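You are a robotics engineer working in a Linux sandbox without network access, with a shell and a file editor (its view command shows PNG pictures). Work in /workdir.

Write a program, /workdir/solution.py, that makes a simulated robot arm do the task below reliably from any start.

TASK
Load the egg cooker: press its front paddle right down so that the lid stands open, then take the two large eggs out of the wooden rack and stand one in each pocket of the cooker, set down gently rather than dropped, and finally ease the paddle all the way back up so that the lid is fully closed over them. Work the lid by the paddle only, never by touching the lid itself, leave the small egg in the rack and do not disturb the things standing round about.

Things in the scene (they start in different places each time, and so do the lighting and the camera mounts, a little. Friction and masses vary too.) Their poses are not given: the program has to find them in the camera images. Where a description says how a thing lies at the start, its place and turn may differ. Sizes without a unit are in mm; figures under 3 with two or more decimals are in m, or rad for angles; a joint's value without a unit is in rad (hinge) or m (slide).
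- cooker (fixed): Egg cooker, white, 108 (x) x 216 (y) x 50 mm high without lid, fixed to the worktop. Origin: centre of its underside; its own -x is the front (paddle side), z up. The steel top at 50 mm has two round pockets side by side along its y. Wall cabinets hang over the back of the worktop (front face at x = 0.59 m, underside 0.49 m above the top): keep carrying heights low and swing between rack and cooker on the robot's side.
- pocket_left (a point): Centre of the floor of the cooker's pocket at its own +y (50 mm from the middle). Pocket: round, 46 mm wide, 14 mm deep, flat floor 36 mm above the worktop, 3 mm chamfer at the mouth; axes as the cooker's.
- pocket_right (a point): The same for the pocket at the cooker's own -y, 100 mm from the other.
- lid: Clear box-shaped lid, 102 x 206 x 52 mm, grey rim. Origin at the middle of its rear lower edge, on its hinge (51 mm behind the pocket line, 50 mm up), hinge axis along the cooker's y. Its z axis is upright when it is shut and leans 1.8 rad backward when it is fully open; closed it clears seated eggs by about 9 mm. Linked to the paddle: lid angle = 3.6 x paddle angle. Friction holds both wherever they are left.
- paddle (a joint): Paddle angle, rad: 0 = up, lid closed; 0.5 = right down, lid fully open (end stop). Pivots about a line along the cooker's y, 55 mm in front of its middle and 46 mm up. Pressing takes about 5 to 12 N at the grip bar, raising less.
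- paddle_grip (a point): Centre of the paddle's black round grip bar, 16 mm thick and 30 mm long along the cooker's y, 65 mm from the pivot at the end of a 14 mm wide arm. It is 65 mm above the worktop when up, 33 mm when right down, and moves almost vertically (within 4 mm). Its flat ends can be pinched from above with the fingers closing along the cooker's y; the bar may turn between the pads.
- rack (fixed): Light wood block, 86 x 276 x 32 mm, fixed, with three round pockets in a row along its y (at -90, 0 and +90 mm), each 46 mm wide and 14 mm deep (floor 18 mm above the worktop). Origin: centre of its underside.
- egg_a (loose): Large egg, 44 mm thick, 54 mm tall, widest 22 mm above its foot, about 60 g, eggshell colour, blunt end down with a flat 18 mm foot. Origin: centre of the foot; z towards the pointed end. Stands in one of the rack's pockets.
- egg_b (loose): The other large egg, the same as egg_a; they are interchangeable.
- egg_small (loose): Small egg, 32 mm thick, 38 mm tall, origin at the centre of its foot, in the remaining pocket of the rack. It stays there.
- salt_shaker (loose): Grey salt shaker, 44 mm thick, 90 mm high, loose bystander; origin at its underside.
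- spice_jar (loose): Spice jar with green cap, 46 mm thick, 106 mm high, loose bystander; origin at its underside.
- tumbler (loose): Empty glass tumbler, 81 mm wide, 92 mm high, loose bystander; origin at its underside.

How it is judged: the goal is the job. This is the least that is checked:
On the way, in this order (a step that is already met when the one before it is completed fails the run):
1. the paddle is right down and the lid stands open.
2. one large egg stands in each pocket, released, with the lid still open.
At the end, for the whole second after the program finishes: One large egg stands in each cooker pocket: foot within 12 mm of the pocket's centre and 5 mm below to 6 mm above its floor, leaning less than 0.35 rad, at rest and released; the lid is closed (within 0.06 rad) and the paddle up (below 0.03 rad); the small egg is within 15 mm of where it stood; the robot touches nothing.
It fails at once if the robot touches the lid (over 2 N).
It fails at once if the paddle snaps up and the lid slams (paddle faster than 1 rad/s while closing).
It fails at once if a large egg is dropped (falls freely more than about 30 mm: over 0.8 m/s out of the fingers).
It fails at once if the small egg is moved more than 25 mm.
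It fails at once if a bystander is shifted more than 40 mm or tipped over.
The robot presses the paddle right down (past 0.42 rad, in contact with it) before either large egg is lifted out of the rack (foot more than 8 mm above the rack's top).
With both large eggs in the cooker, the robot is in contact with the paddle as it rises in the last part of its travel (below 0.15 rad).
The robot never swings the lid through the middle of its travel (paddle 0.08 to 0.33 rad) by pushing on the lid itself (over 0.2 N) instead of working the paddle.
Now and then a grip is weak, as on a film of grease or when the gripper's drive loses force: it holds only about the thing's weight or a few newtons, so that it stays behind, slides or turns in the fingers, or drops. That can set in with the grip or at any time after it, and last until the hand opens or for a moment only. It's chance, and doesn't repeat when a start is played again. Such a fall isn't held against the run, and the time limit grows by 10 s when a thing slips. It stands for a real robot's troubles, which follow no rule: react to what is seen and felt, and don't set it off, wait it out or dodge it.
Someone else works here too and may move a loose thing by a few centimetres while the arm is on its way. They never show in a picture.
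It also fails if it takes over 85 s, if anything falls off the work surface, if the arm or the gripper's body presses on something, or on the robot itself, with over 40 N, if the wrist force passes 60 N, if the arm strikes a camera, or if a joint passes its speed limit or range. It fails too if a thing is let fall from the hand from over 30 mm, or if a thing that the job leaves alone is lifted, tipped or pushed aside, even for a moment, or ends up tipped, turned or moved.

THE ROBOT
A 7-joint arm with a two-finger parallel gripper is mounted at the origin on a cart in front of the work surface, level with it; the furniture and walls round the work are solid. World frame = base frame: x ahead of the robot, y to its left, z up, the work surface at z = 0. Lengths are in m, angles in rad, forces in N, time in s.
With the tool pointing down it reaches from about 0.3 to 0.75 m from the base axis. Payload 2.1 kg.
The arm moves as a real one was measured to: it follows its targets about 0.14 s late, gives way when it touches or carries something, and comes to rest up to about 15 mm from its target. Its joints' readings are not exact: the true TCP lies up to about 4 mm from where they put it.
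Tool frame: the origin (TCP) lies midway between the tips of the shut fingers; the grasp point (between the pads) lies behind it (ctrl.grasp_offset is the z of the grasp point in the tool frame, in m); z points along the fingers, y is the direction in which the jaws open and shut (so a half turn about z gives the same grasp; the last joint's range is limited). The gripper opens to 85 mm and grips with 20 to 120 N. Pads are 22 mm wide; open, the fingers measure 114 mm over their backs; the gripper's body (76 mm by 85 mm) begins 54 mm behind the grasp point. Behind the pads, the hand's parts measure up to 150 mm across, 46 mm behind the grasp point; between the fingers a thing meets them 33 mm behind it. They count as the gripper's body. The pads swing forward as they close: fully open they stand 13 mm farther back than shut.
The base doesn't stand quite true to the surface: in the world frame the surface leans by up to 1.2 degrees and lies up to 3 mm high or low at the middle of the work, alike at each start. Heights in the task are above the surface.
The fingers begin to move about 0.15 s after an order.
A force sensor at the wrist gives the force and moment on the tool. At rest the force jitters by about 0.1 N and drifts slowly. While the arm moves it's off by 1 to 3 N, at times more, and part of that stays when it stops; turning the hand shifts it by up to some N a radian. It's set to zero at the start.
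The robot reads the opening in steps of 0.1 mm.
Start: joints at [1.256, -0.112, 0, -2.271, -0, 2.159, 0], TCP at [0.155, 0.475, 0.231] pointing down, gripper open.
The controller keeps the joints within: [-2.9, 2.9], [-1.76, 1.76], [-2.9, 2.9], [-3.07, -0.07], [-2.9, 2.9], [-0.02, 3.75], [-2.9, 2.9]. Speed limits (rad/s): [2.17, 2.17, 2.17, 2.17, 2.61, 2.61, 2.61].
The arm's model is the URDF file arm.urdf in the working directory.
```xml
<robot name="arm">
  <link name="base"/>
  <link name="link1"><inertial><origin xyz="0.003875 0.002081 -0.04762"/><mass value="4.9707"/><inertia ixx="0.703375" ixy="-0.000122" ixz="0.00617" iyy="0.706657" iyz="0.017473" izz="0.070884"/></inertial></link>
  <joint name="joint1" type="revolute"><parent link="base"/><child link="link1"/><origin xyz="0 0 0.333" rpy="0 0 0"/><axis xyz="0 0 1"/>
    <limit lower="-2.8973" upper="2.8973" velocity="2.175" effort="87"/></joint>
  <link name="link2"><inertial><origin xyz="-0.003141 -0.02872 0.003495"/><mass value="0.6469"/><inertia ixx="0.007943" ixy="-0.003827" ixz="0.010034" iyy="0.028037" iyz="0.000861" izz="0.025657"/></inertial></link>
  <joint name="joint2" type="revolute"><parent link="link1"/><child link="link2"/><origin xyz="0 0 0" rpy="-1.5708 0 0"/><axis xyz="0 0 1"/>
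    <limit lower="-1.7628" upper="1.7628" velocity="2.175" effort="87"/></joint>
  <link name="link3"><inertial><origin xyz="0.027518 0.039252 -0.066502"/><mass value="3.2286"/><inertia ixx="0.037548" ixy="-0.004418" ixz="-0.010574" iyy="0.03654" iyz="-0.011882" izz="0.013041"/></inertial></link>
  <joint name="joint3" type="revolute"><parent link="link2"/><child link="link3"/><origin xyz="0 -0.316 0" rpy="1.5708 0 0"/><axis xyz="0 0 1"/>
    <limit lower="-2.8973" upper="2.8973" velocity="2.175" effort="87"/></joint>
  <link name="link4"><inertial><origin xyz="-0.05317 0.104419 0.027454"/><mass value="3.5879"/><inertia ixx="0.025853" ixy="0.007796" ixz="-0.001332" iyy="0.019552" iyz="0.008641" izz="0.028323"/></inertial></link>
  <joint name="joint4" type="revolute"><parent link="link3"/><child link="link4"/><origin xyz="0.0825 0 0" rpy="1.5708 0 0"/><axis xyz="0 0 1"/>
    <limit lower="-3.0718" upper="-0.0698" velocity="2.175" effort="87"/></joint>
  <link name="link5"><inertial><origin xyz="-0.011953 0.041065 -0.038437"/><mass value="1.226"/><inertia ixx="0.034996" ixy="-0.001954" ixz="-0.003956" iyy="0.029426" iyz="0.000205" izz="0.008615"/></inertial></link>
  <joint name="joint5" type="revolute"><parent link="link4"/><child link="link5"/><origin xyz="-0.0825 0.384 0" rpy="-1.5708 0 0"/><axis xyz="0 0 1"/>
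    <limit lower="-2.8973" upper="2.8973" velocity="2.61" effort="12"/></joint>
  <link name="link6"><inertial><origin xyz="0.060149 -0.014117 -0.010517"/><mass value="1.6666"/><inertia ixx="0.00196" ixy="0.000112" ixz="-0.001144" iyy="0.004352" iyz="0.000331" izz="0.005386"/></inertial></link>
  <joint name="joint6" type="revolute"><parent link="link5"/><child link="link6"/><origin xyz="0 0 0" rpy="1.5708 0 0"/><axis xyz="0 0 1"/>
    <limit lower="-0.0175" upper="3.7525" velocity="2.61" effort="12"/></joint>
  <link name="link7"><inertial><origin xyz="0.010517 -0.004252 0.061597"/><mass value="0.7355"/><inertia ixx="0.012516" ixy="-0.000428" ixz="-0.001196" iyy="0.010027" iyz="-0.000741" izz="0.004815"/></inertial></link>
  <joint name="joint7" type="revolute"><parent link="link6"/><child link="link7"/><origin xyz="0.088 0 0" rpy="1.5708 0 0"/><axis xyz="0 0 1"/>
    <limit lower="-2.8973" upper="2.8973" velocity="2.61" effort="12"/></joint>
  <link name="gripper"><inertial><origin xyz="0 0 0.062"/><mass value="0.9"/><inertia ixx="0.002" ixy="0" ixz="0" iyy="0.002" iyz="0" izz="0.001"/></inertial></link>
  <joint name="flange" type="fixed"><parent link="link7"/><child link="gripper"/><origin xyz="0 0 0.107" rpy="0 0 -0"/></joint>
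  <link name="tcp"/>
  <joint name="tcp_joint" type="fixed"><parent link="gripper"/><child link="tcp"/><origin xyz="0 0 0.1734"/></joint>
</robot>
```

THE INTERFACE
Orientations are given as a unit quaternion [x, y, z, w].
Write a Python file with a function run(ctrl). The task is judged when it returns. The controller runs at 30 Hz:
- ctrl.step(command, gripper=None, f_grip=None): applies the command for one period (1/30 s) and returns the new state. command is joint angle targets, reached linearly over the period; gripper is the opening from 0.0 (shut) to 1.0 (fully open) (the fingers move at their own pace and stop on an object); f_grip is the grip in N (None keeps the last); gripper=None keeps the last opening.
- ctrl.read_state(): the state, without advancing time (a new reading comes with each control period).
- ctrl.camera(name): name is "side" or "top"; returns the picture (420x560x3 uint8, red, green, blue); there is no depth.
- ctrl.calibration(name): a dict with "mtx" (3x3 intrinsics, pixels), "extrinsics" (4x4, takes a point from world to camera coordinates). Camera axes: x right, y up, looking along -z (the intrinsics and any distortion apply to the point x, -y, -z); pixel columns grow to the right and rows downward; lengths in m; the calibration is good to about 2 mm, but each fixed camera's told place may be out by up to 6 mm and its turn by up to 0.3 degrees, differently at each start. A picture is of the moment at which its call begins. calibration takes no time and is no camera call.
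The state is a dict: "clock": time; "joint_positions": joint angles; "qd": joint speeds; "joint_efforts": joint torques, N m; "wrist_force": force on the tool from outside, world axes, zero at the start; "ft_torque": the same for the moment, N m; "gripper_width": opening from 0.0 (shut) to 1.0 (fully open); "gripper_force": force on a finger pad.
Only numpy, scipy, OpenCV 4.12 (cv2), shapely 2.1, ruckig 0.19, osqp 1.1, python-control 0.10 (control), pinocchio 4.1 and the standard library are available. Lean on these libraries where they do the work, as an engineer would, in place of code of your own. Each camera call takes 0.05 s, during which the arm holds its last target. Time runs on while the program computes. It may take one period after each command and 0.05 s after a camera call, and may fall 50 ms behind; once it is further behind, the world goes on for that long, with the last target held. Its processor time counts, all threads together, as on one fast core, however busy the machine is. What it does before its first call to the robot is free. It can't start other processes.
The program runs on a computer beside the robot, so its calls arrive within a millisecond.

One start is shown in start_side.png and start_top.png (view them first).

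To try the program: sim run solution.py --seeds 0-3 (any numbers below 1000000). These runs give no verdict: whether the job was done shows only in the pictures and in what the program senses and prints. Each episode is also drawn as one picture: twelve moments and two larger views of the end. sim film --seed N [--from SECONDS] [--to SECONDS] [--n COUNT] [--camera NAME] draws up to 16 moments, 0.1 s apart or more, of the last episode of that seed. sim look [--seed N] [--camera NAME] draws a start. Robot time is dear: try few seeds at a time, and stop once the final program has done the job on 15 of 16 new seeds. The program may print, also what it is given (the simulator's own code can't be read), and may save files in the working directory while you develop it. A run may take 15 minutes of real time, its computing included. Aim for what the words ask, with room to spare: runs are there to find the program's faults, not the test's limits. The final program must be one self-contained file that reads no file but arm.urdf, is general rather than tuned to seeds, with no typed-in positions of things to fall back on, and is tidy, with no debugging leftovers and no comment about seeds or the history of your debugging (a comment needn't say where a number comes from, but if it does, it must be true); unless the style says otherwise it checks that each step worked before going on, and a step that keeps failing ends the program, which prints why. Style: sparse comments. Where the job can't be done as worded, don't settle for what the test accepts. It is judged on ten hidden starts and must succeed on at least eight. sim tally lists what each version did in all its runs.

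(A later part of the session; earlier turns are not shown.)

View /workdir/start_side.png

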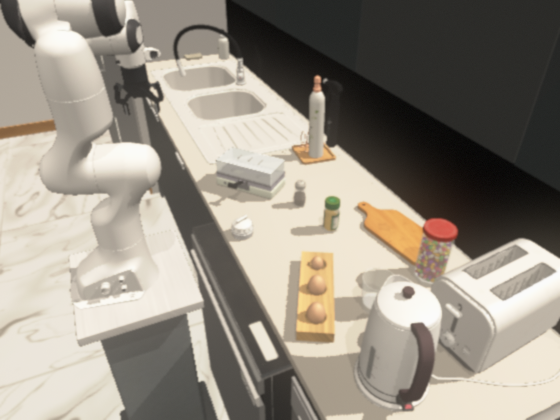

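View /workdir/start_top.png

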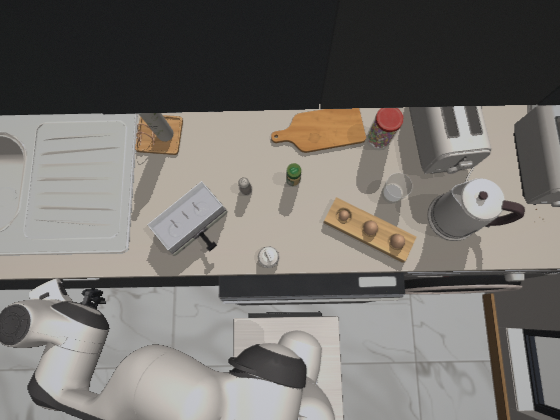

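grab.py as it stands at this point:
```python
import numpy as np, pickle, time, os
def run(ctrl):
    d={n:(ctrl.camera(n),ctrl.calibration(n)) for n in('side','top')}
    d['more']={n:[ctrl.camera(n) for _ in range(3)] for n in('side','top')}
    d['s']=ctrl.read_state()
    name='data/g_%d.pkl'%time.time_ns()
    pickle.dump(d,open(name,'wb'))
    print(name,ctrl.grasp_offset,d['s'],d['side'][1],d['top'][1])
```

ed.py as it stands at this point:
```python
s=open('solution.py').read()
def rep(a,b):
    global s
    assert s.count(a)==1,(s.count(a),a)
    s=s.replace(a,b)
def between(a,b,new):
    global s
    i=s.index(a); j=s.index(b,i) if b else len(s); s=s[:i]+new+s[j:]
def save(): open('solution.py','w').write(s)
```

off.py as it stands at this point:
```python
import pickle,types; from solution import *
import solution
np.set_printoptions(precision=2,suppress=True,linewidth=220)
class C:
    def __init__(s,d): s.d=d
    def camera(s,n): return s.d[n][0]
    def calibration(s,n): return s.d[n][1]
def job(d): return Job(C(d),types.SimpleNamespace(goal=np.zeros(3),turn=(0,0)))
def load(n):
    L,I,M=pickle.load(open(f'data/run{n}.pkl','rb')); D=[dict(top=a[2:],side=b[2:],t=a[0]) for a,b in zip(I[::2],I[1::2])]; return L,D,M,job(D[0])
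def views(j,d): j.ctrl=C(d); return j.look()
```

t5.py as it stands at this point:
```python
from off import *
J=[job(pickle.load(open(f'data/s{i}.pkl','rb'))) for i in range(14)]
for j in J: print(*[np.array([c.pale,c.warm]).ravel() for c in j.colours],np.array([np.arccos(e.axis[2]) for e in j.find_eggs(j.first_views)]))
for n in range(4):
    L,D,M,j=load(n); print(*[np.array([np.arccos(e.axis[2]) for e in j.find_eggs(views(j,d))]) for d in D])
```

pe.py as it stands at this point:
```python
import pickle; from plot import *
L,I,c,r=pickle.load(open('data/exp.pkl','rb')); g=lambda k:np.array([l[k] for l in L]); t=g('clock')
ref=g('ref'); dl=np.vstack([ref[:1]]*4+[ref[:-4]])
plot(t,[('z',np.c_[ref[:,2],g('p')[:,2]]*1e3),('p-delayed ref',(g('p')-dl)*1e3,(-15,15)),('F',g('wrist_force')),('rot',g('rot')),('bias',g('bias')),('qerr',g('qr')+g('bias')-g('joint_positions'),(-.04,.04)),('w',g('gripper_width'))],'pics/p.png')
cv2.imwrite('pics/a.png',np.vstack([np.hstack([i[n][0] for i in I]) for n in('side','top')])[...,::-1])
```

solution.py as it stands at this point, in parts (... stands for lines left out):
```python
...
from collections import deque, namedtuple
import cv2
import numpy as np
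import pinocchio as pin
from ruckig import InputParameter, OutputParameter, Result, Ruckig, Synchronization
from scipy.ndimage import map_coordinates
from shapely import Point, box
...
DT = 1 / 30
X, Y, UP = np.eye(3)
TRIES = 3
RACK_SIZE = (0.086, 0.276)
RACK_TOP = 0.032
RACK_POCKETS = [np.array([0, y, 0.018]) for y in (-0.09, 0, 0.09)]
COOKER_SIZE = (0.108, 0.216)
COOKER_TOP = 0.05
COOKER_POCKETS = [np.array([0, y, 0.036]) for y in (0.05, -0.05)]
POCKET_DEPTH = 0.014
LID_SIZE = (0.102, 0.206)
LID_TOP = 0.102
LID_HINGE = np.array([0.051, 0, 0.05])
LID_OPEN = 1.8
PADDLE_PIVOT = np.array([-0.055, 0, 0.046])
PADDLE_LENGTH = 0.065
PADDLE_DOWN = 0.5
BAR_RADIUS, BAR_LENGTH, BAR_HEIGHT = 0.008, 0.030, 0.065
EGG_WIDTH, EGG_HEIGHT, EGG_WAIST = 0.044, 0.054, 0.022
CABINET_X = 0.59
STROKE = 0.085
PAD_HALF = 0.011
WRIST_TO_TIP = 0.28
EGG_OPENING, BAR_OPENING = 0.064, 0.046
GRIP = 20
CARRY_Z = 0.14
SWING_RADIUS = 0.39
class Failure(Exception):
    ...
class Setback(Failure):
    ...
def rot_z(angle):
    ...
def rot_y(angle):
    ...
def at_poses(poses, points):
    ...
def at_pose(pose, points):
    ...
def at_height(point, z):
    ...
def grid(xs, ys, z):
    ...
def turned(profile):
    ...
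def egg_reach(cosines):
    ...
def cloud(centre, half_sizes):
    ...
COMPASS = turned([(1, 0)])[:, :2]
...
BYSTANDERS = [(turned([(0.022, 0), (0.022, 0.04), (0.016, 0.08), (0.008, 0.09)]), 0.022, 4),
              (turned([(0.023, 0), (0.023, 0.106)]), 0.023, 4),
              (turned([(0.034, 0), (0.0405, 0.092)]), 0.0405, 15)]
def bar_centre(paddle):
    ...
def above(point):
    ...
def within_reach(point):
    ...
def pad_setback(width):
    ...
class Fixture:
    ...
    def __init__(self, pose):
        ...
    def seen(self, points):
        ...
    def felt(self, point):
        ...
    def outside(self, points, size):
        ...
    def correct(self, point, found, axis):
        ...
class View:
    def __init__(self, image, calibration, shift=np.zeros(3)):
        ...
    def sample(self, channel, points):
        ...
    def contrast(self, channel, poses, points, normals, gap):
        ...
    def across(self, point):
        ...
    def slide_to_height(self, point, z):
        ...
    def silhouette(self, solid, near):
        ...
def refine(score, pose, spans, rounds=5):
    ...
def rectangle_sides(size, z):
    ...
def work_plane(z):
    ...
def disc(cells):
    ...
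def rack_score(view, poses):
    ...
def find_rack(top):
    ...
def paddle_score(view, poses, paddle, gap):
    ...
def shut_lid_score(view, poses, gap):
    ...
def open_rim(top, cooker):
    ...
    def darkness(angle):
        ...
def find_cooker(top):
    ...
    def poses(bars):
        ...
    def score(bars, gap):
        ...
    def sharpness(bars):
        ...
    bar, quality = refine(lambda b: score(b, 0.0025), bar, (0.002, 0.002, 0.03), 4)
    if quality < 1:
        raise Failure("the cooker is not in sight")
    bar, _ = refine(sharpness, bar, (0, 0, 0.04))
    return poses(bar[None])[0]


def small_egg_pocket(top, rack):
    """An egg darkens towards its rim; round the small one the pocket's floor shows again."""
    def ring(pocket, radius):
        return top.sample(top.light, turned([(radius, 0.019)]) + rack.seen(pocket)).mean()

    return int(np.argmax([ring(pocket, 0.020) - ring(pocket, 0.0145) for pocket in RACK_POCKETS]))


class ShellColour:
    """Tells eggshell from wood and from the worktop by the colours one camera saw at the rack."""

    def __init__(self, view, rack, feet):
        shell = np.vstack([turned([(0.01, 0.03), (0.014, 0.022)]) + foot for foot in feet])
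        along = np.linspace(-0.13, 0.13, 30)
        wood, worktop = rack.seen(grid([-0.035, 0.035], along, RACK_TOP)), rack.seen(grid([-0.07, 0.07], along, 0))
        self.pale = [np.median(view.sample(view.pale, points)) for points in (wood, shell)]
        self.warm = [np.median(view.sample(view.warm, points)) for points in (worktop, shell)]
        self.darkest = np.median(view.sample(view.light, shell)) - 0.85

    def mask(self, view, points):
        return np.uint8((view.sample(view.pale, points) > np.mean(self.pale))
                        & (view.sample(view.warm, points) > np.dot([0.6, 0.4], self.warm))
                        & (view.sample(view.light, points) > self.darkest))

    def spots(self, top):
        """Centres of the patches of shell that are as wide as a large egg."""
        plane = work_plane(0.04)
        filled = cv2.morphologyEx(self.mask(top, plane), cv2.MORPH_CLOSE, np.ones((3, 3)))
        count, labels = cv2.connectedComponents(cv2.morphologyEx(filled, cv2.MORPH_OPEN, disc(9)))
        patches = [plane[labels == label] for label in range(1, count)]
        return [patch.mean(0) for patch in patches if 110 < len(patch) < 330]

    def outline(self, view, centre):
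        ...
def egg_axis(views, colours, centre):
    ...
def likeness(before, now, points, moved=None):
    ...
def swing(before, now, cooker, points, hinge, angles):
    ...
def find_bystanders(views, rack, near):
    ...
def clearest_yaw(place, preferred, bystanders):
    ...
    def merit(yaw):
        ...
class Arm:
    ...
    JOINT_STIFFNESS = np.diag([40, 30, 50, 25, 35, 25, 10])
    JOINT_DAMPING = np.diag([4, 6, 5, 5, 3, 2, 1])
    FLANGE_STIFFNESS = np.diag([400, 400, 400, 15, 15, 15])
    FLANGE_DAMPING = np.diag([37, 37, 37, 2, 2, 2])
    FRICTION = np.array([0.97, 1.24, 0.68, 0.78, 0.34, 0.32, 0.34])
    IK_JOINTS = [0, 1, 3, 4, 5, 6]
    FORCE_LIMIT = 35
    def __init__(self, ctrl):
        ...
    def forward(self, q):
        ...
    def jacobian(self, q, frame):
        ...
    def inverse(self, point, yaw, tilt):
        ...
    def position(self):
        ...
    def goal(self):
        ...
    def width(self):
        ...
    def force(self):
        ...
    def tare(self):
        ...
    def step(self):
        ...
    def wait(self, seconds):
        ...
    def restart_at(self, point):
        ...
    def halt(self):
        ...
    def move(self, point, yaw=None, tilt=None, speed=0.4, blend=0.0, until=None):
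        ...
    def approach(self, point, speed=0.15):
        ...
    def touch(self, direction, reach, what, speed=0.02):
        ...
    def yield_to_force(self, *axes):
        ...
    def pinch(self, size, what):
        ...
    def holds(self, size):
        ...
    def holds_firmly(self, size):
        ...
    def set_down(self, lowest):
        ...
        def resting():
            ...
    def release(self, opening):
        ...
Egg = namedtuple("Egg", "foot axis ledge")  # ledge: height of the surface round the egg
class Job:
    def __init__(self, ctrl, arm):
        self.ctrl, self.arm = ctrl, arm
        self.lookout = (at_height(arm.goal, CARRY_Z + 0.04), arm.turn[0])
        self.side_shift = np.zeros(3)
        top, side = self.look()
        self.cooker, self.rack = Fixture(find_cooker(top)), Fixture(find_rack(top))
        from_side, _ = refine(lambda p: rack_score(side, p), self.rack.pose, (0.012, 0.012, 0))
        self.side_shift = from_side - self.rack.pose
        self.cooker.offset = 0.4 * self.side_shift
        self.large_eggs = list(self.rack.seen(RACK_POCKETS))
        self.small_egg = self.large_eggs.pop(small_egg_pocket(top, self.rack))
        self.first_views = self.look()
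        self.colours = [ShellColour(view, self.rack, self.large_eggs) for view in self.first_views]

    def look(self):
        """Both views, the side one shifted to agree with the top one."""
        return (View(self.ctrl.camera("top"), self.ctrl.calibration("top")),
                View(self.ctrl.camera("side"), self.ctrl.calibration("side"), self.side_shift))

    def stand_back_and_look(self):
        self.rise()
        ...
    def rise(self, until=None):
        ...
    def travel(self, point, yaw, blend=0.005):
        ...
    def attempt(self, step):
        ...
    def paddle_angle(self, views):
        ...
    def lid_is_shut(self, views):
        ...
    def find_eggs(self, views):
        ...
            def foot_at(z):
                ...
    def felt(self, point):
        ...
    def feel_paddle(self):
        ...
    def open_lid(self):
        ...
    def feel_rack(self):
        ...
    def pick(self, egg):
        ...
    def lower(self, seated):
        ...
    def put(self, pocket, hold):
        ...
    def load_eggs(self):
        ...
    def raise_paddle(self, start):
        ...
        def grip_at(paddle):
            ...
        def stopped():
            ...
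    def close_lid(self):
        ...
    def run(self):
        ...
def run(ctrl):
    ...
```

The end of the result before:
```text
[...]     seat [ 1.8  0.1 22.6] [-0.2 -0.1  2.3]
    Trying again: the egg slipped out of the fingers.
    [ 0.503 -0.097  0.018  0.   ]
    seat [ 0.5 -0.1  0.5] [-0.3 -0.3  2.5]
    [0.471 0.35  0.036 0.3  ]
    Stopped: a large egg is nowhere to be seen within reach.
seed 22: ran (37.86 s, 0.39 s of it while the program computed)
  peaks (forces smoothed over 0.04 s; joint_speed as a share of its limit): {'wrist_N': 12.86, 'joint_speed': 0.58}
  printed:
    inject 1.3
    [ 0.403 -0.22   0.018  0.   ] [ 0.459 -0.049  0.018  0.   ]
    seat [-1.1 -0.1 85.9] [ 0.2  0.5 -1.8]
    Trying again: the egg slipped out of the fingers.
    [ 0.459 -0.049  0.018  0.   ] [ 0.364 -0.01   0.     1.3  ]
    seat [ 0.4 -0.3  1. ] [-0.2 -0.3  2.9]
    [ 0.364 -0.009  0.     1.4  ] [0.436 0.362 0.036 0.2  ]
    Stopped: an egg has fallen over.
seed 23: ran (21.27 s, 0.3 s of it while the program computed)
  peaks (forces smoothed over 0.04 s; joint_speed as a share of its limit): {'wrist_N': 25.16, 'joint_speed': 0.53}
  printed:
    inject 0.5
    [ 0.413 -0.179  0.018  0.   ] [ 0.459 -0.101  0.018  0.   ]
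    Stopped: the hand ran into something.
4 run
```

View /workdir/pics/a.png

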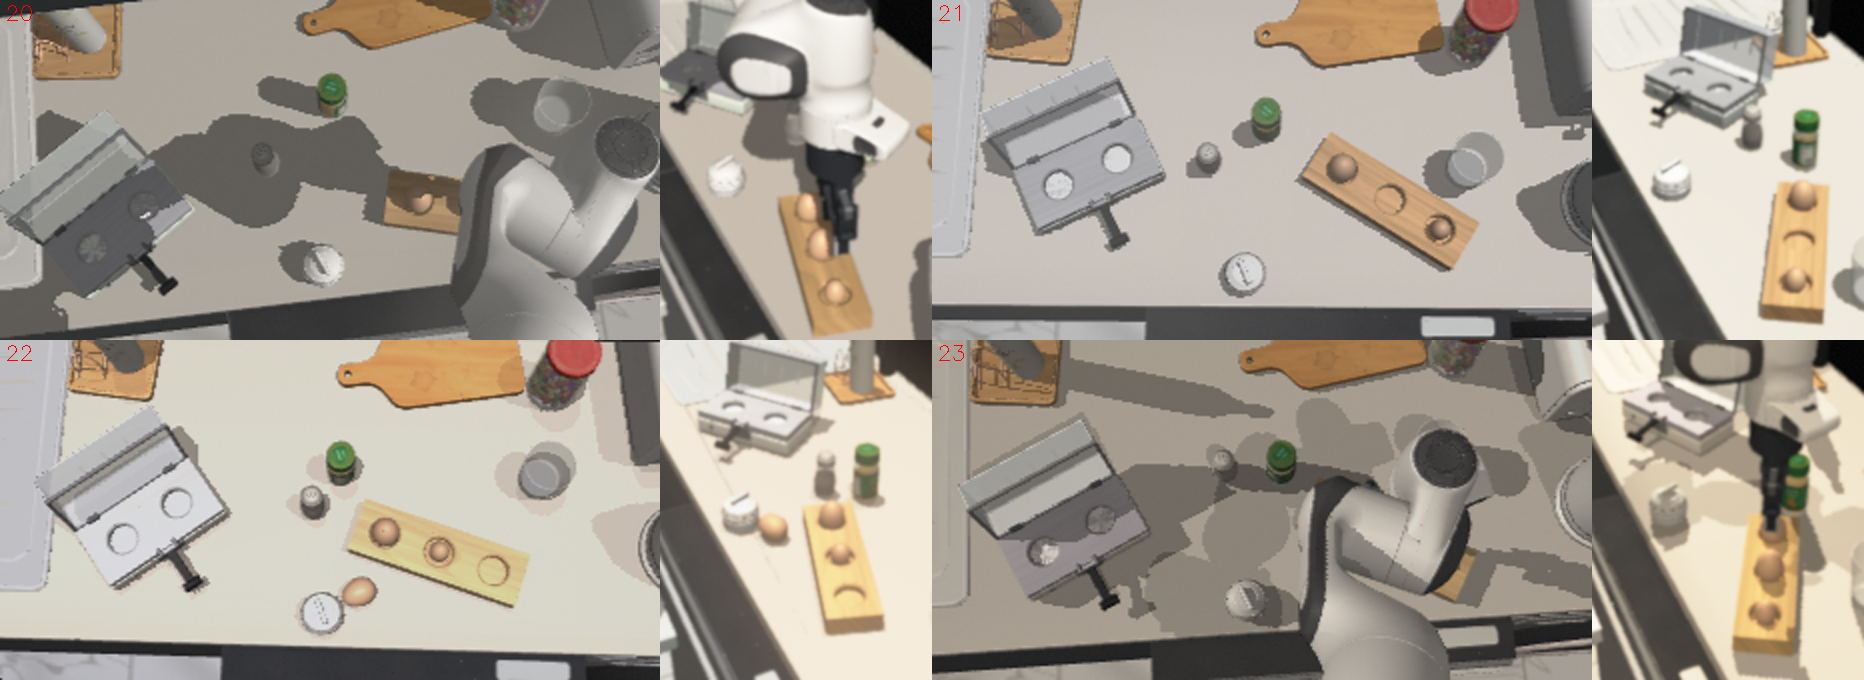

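```bash
cd /workdir; sed -i "/more/d; s/print(name,.*/print(name)/" grab.py; sim run grab.py --seeds 100-139 > out.txt; awk '/^seed [0-9]+:/{s=$2; sub(":","",s)} /data\/g_/{system("mv "$1" data/s"s".pkl")}' out.txt
python - <<'E'
import pickle
for n in (20,21,22,23):
    L,I,M=pickle.load(open(f'data/run{n}.pkl','rb')); pickle.dump(dict(top=I[0][2:],side=I[1][2:]),open(f'data/s{n}.pkl','wb'))
from ed import *
between("def small_egg_pocket","class ShellColour","")
rep("rack, feet):","rack):")
rep("turned([(0.01, 0.03), (0.014, 0.022)]) + foot for foot in feet])","turned([(0.006, 0.026), (0.01, 0.02)]) + foot for foot in rack.seen(RACK_POCKETS)])")
rep('''    def spots(self''','''    def cover(self, view, foot):
        """The share of a standing large egg's outer part that shows shell."""
        centre = foot + EGG_WAIST * UP
        normals = COMPASS @ view.across(centre)
        rim = normals * egg_reach(normals[:, 2:])
        return self.mask(view, centre + np.linspace(0.7, 0.95, 6)[:, None, None] * rim).mean()

    def spots(self''')
between("        self.large_eggs = list","    def look",'''        self.first_views = self.look()
        self.colours = [ShellColour(view, self.rack) for view in self.first_views]
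        self.small_egg, *self.large_eggs = sorted(self.rack.seen(RACK_POCKETS), key=self.egg_size)
        if self.egg_size(self.large_eggs[0]) - self.egg_size(self.small_egg) < 0.1:
            raise Failure("the small egg cannot be told from the large ones")

    def egg_size(self, foot):
        return np.mean([colour.cover(view, foot) for colour, view in zip(self.colours, self.first_views)])

''')
save()
E
cat > t9.py <<'E'
from off import *
T=[];B=[]
for i in [*range(14),*range(20,24),*range(100,140)]:
    d=pickle.load(open(f'data/s{i}.pkl','rb'))
    try: j=job(d)
    except Failure as e: print(i,e); continue
    F=[j.small_egg,*j.large_eggs];le=j.large_eggs;j.large_eggs=[];E=j.find_eggs(j.first_views);top=j.first_views[0]
    print(i,*[np.array([c.cover(v,f) for f in F]) for c,v in zip(j.colours,j.first_views)],np.array([np.arccos(e.axis[2]) for e in E]),j.cooker.pose,2*paddle_score(top,j.cooker.pose,0,.0025)+shut_lid_score(top,j.cooker.pose,.0025),j.rack.pose,j.side_shift[:2]*1e3,np.array([clearest_yaw(f,j.rack.yaw,find_bystanders(j.first_views,j.rack,f))-j.rack.yaw for f in le]))
    if i<14: continue
    rgb=lambda g:np.dstack([top.sample(d['top'][0][...,k].astype(float),g) for k in(2,1,0)])
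    g=j.rack.seen(grid(np.arange(.07,-.07,-.002)[:70],np.arange(.16,-.16,-.002),.035));h=j.cooker.seen(grid(np.arange(.07,-.14,-.0015)[:140],np.arange(.13,-.13,-.0015),.102))
    c=rgb(h).astype(np.uint8);cv2.rectangle(c,(18,13),(155,81),(0,0,255));cv2.putText(c,str(i),(2,135),0,.5,(0,0,255))
    T.append(np.hstack([c,np.vstack([rgb(g),np.dstack([j.colours[0].mask(top,g)*255]*3)])]))
T+=[T[0]*0]*(-len(T)%5)
cv2.imwrite('pics/a.png',np.vstack([np.hstack(T[i:i+5]) for i in range(0,len(T),5)]).astype(np.uint8))
E
python t9.py; sim film --seed 21 --from 22 --to 25.5 --n 12 --camera side
```

View /workdir/pics/a.png

```text
0 [0.18 1.   1.  ] [0.2  0.83 0.85] [0.1 0.1] [0.45 0.32 0.42] [1.97] [ 0.42 -0.15 -0.35] [-9.37 -2.25] [0. 0.]
1 [0.18 1.   0.99] [0.22 0.88 0.91] [0.1 0.1] [0.46 0.3  0.74] [1.86] [ 0.41 -0.25 -0.46] [  3.75 -15.38] [0. 0.]
2 [0.16 1.   1.  ] [0.14 0.72 0.8 ] [0.2 0.2] [0.48 0.35 0.45] [1.97] [ 0.45 -0.13 -0.58] [-1.5   3.75] [0. 0.]
3 [0.17 1.   1.  ] [0.13 0.76 0.79] [0.  0.1] [0.48 0.27 0.62] [1.67] [ 0.44 -0.24 -0.54] [-0.75 -0.38] [0. 0.]
4 [0.13 1.   1.  ] [0.42 0.97 0.98] [0. 0.] [0.47 0.29 0.44] [2.03] [ 0.42 -0.24 -0.54] [ 3.   -7.88] [0. 0.]
5 [0.18 0.99 1.  ] [0.17 0.84 0.88] [0. 0.] [0.51 0.3  0.51] [1.96] [ 0.45 -0.24 -0.59] [ 0.38 -0.38] [0. 0.]
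6 [0.47 1.   1.  ] [0.15 0.75 0.78] [0.  0.2] [0.5  0.36 0.55] [1.67] [ 0.49 -0.14 -0.48] [2.25 4.88] [0.7 0. ]
7 [0.11 1.   1.  ] [0.25 0.87 0.89] [0.  0.1] [0.47 0.34 0.5 ] [1.94] [ 0.43 -0.16 -0.31] [-7.88  1.13] [0. 0.]
8 [0.17 1.   0.99] [0.34 0.96 0.98] [0. 0.] [0.45 0.31 0.68] [1.91] [ 0.43 -0.23 -0.48] [-0.38 -7.87] [0. 0.]
9 [0.12 0.99 1.  ] [0.38 0.94 0.94] [0.1 0.2] [0.44 0.32 0.68] [1.81] [ 0.4  -0.14 -0.28] [-13.87  -0.38] [0. 0.]
10 [0.21 1.   1.  ] [0.32 0.96 0.99] [0.  0.1] [0.47 0.32 0.47] [1.62] [ 0.42 -0.22 -0.31] [-1.87  4.5 ] [0. 0.]
11 [0.18 0.99 1.  ] [0.3  0.97 0.98] [0.6 0.5] [0.44 0.34 0.43] [1.88] [ 0.4  -0.13 -0.56] [9.37 4.13] [0. 0.]
12 [0.14 1.   1.  ] [0.24 0.84 0.86] [0. 0.] [0.48 0.35 0.48] [2.] [ 0.45 -0.21 -0.56] [-5.25 -2.62] [0. 0.]
13 [0.28 1.   1.  ] [0.18 0.86 0.87] [0.  0.1] [0.51 0.3  0.51] [1.5] [ 0.45 -0.19 -0.6 ] [-7.88 -3.37] [0. 0.]
20 [0.91 0.92 1.  ] [0.23 0.95 0.93] [1.5 0. ] [0.42 0.35 0.6 ] [2.23] [ 0.39 -0.2  -0.25] [0.   0.75] [0. 0.]
21 [0.29 1.   1.  ] [0.19 0.85 0.89] [0.1 0.3] [0.49 0.3  0.45] [1.54] [ 0.45 -0.17 -0.56] [-15.37 -12.38] [0. 0.]
22 [0.12 1.   1.  ] [0.32 0.9  0.91] [0.  0.1] [0.47 0.32 0.64] [2.] [ 0.43 -0.13 -0.31] [-2.25  1.88] [0. 0.]
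23 [0.25 1.   1.  ] [0.22 0.9  0.91] [0.2 0.2] [0.45 0.31 0.45] [1.78] [ 0.41 -0.18 -0.53] [-4.88  0.75] [0.4 0. ]
100 [0.6 1.  1. ] [0.17 0.81 0.82] [0.1 0.1] [0.47 0.28 0.43] [1.38] [ 0.45 -0.23 -0.28] [-5.63  1.5 ] [0. 0.]
101 [0.15 0.99 1.  ] [0.16 0.8  0.88] [0.  0.1] [0.46 0.31 0.62] [1.97] [ 0.41 -0.16 -0.47] [-3.37 -4.88] [0. 0.]
102 [0.48 1.   1.  ] [0.32 0.93 0.95] [0.1 0.2] [0.48 0.3  0.52] [1.46] [ 0.46 -0.22 -0.4 ] [-12.75 -16.5 ] [0. 0.]
103 [0.12 0.98 0.97] [0.08 0.62 0.67] [0.1 0. ] [0.43 0.36 0.71] [2.03] [ 0.41 -0.18 -0.37] [-7.88 -2.62] [0. 0.]
104 [0.16 1.   1.  ] [0.26 0.89 0.92] [0.1 0.1] [0.45 0.31 0.46] [2.01] [ 0.4  -0.19 -0.45] [ 0.  -4.5] [0. 0.]
105 [0.16 0.99 1.  ] [0.28 0.85 0.88] [0.1 0.1] [0.48 0.32 0.58] [1.89] [ 0.44 -0.24 -0.42] [ -4.88 -17.25] [0. 0.]
106 [0.2  0.99 1.  ] [0.79 0.85 0.91] [0. 0.] [0.47 0.31 0.57] [2.2] [ 0.44 -0.21 -0.54] [-0.38 -3.  ] [0. 0.]
107 [0.14 0.99 1.  ] [0.17 0.85 0.85] [0.1 0.1] [0.46 0.3  0.67] [1.82] [ 0.42 -0.26 -0.26] [-7.12  2.63] [0. 0.]
108 [0.13 1.   0.99] [0.15 0.74 0.82] [0.1 0.1] [0.47 0.33 0.54] [1.82] [ 0.41 -0.23 -0.29] [5.25 5.25] [0. 0.]
109 [0.12 0.99 0.98] [0.16 0.8  0.83] [0.  0.1] [0.44 0.32 0.53] [1.93] [ 0.41 -0.24 -0.42] [ 2.25 10.12] [0. 0.]
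110 [0.28 1.   1.  ] [0.21 0.93 0.95] [0.1 0.3] [0.47 0.3  0.59] [1.76] [ 0.42 -0.18 -0.36] [10.13 -5.25] [0. 0.]
111 [0.18 1.   0.99] [0.31 0.92 0.96] [0.1 0.1] [0.45 0.33 0.64] [2.18] [ 0.43 -0.2  -0.27] [8.63 3.37] [0. 0.]
112 [0.17 1.   1.  ] [0.2  0.89 0.9 ] [0.1 0.1] [0.49 0.32 0.43] [2.01] [ 0.45 -0.22 -0.51] [ -0.75 -13.87] [0. 0.]
113 [0.22 1.   1.  ] [0.24 0.82 0.86] [0.1 0. ] [0.48 0.29 0.62] [1.46] [ 0.46 -0.16 -0.54] [-8.25 -3.75] [0. 0.]
114 [0.14 0.99 0.98] [0.17 0.84 0.85] [0.1 0.1] [0.45 0.28 0.66] [1.91] [ 0.41 -0.2  -0.42] [8.25 6.75] [0. 0.]
115 [0.11 1.   0.99] [0.29 0.96 0.97] [0.1 0.1] [0.45 0.35 0.69] [1.29] [ 0.39 -0.21 -0.46] [ 6.38 -3.75] [0. 0.]
116 [0.67 1.   1.  ] [0.17 0.82 0.92] [0.1 0.1] [0.46 0.31 0.74] [1.47] [ 0.43 -0.22 -0.41] [ 3.75 -5.25] [0. 0.]
117 [0.26 1.   1.  ] [0.27 1.   1.  ] [0.1 0.3] [0.45 0.34 0.54] [2.32] [ 0.4  -0.18 -0.47] [ 6.75 -4.87] [0. 0.]
118 [0.11 0.99 1.  ] [0.2  0.88 0.96] [0.  0.1] [0.46 0.28 0.49] [1.87] [ 0.41 -0.29 -0.28] [ 9. -6.] [0. 0.]
119 [0.17 0.99 1.  ] [0.16 0.84 0.86] [0.1 0.1] [0.49 0.32 0.46] [1.84] [ 0.45 -0.25 -0.6 ] [-0.75 -0.37] [0. 0.]
120 [0.17 1.   1.  ] [0.16 0.82 0.83] [0.1 0. ] [0.46 0.26 0.64] [1.85] [ 0.42 -0.22 -0.47] [-9.75  1.13] [0. 0.]
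121 [0.22 1.   1.  ] [0.22 0.88 0.9 ] [0.  0.1] [0.43 0.31 0.61] [1.65] [ 0.4  -0.17 -0.47] [4.13 7.12] [0. 0.]
122 [0.69 1.   1.  ] [0.23 0.8  0.85] [0.1 0.1] [0.47 0.32 0.49] [1.46] [ 0.43 -0.18 -0.57] [10.12 -7.5 ] [0. 0.]
123 [0.27 1.   1.  ] [0.22 0.86 0.9 ] [0.4 0.1] [0.47 0.3  0.48] [1.9] [ 0.42 -0.16 -0.5 ] [ 0.37 -8.62] [0. 0.]
124 [0.14 0.98 0.99] [0.45 0.84 0.86] [0.1 0. ] [0.48 0.32 0.67] [1.89] [ 0.44 -0.17 -0.4 ] [-14.62   3.75] [0. 0.]
125 [0.47 1.   1.  ] [0.12 0.77 0.82] [0.1 0.1] [0.46 0.3  0.48] [1.57] [ 0.4  -0.19 -0.29] [ 2.25 -0.75] [0. 0.]
126 [0.18 1.   1.  ] [0.24 0.92 0.93] [0.1 0. ] [0.46 0.3  0.75] [1.8] [ 0.43 -0.27 -0.27] [-4.13  0.  ] [0. 0.]
127 [0.22 1.   1.  ] [0.2  0.83 0.86] [0.1 0. ] [0.46 0.32 0.73] [1.49] [ 0.43 -0.18 -0.32] [-2.25 -4.5 ] [0. 0.]
128 [0.18 1.   1.  ] [0.21 0.86 0.92] [0.  0.1] [0.48 0.35 0.56] [1.91] [ 0.43 -0.16 -0.3 ] [-4.88 -6.75] [0. 0.]
129 [0.19 1.   1.  ] [0.33 0.98 0.98] [0.1 0.2] [0.46 0.27 0.72] [1.96] [ 0.44 -0.2  -0.47] [-6.75 -3.37] [0. 0.]
130 [0.2  0.99 1.  ] [0.2  0.85 0.86] [0. 0.] [0.47 0.27 0.56] [1.9] [ 0.45 -0.23 -0.42] [ -3.   -13.12] [0. 0.]
131 [0.22 1.   1.  ] [0.17 0.8  0.83] [0.1 0.1] [0.46 0.33 0.47] [1.84] [ 0.41 -0.15 -0.4 ] [-0.75 -2.25] [0. 0.]
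132 [0.15 1.   1.  ] [0.29 0.94 0.96] [0.1 0.1] [0.46 0.35 0.72] [2.36] [ 0.44 -0.17 -0.27] [-11.25   7.88] [0. 0.]
133 [0.19 1.   1.  ] [0.21 0.91 0.91] [0.1 0.1] [0.45 0.31 0.61] [1.81] [ 0.41 -0.23 -0.3 ] [ -8.62 -13.5 ] [0. 0.]
134 [0.46 1.   0.95] [0.18 0.83 0.9 ] [0.  0.5] [0.47 0.31 0.68] [1.94] [ 0.42 -0.18 -0.37] [3.  7.5] [0. 0.]
135 [0.26 1.   1.  ] [0.26 0.88 0.88] [0.1 0.5] [0.43 0.34 0.76] [1.46] [ 0.39 -0.19 -0.42] [3.75 7.88] [0. 0.]
136 [0.16 1.   1.  ] [0.52 0.99 1.  ] [0.2 0.2] [0.49 0.31 0.55] [1.79] [ 0.47 -0.18 -0.52] [ 1.13 -5.63] [0. 0.]
137 [0.15 1.   1.  ] [0.39 0.95 1.  ] [0.1 0.1] [0.45 0.32 0.63] [2.01] [ 0.4  -0.18 -0.48] [ 6.37 -7.87] [0. 0.]
138 [0.43 1.   1.  ] [0.28 0.91 0.95] [0. 0.] [0.49 0.3  0.74] [1.26] [ 0.47 -0.22 -0.54] [-9.    2.25] [0. 0.]
139 [0.12 1.   1.  ] [0.18 0.86 0.88] [0.1 0. ] [0.47 0.3  0.44] [1.78] [ 0.45 -0.26 -0.52] [-6.38 -3.75] [0. 0.]
picture: /workdir/pics/part_0_21.png
```

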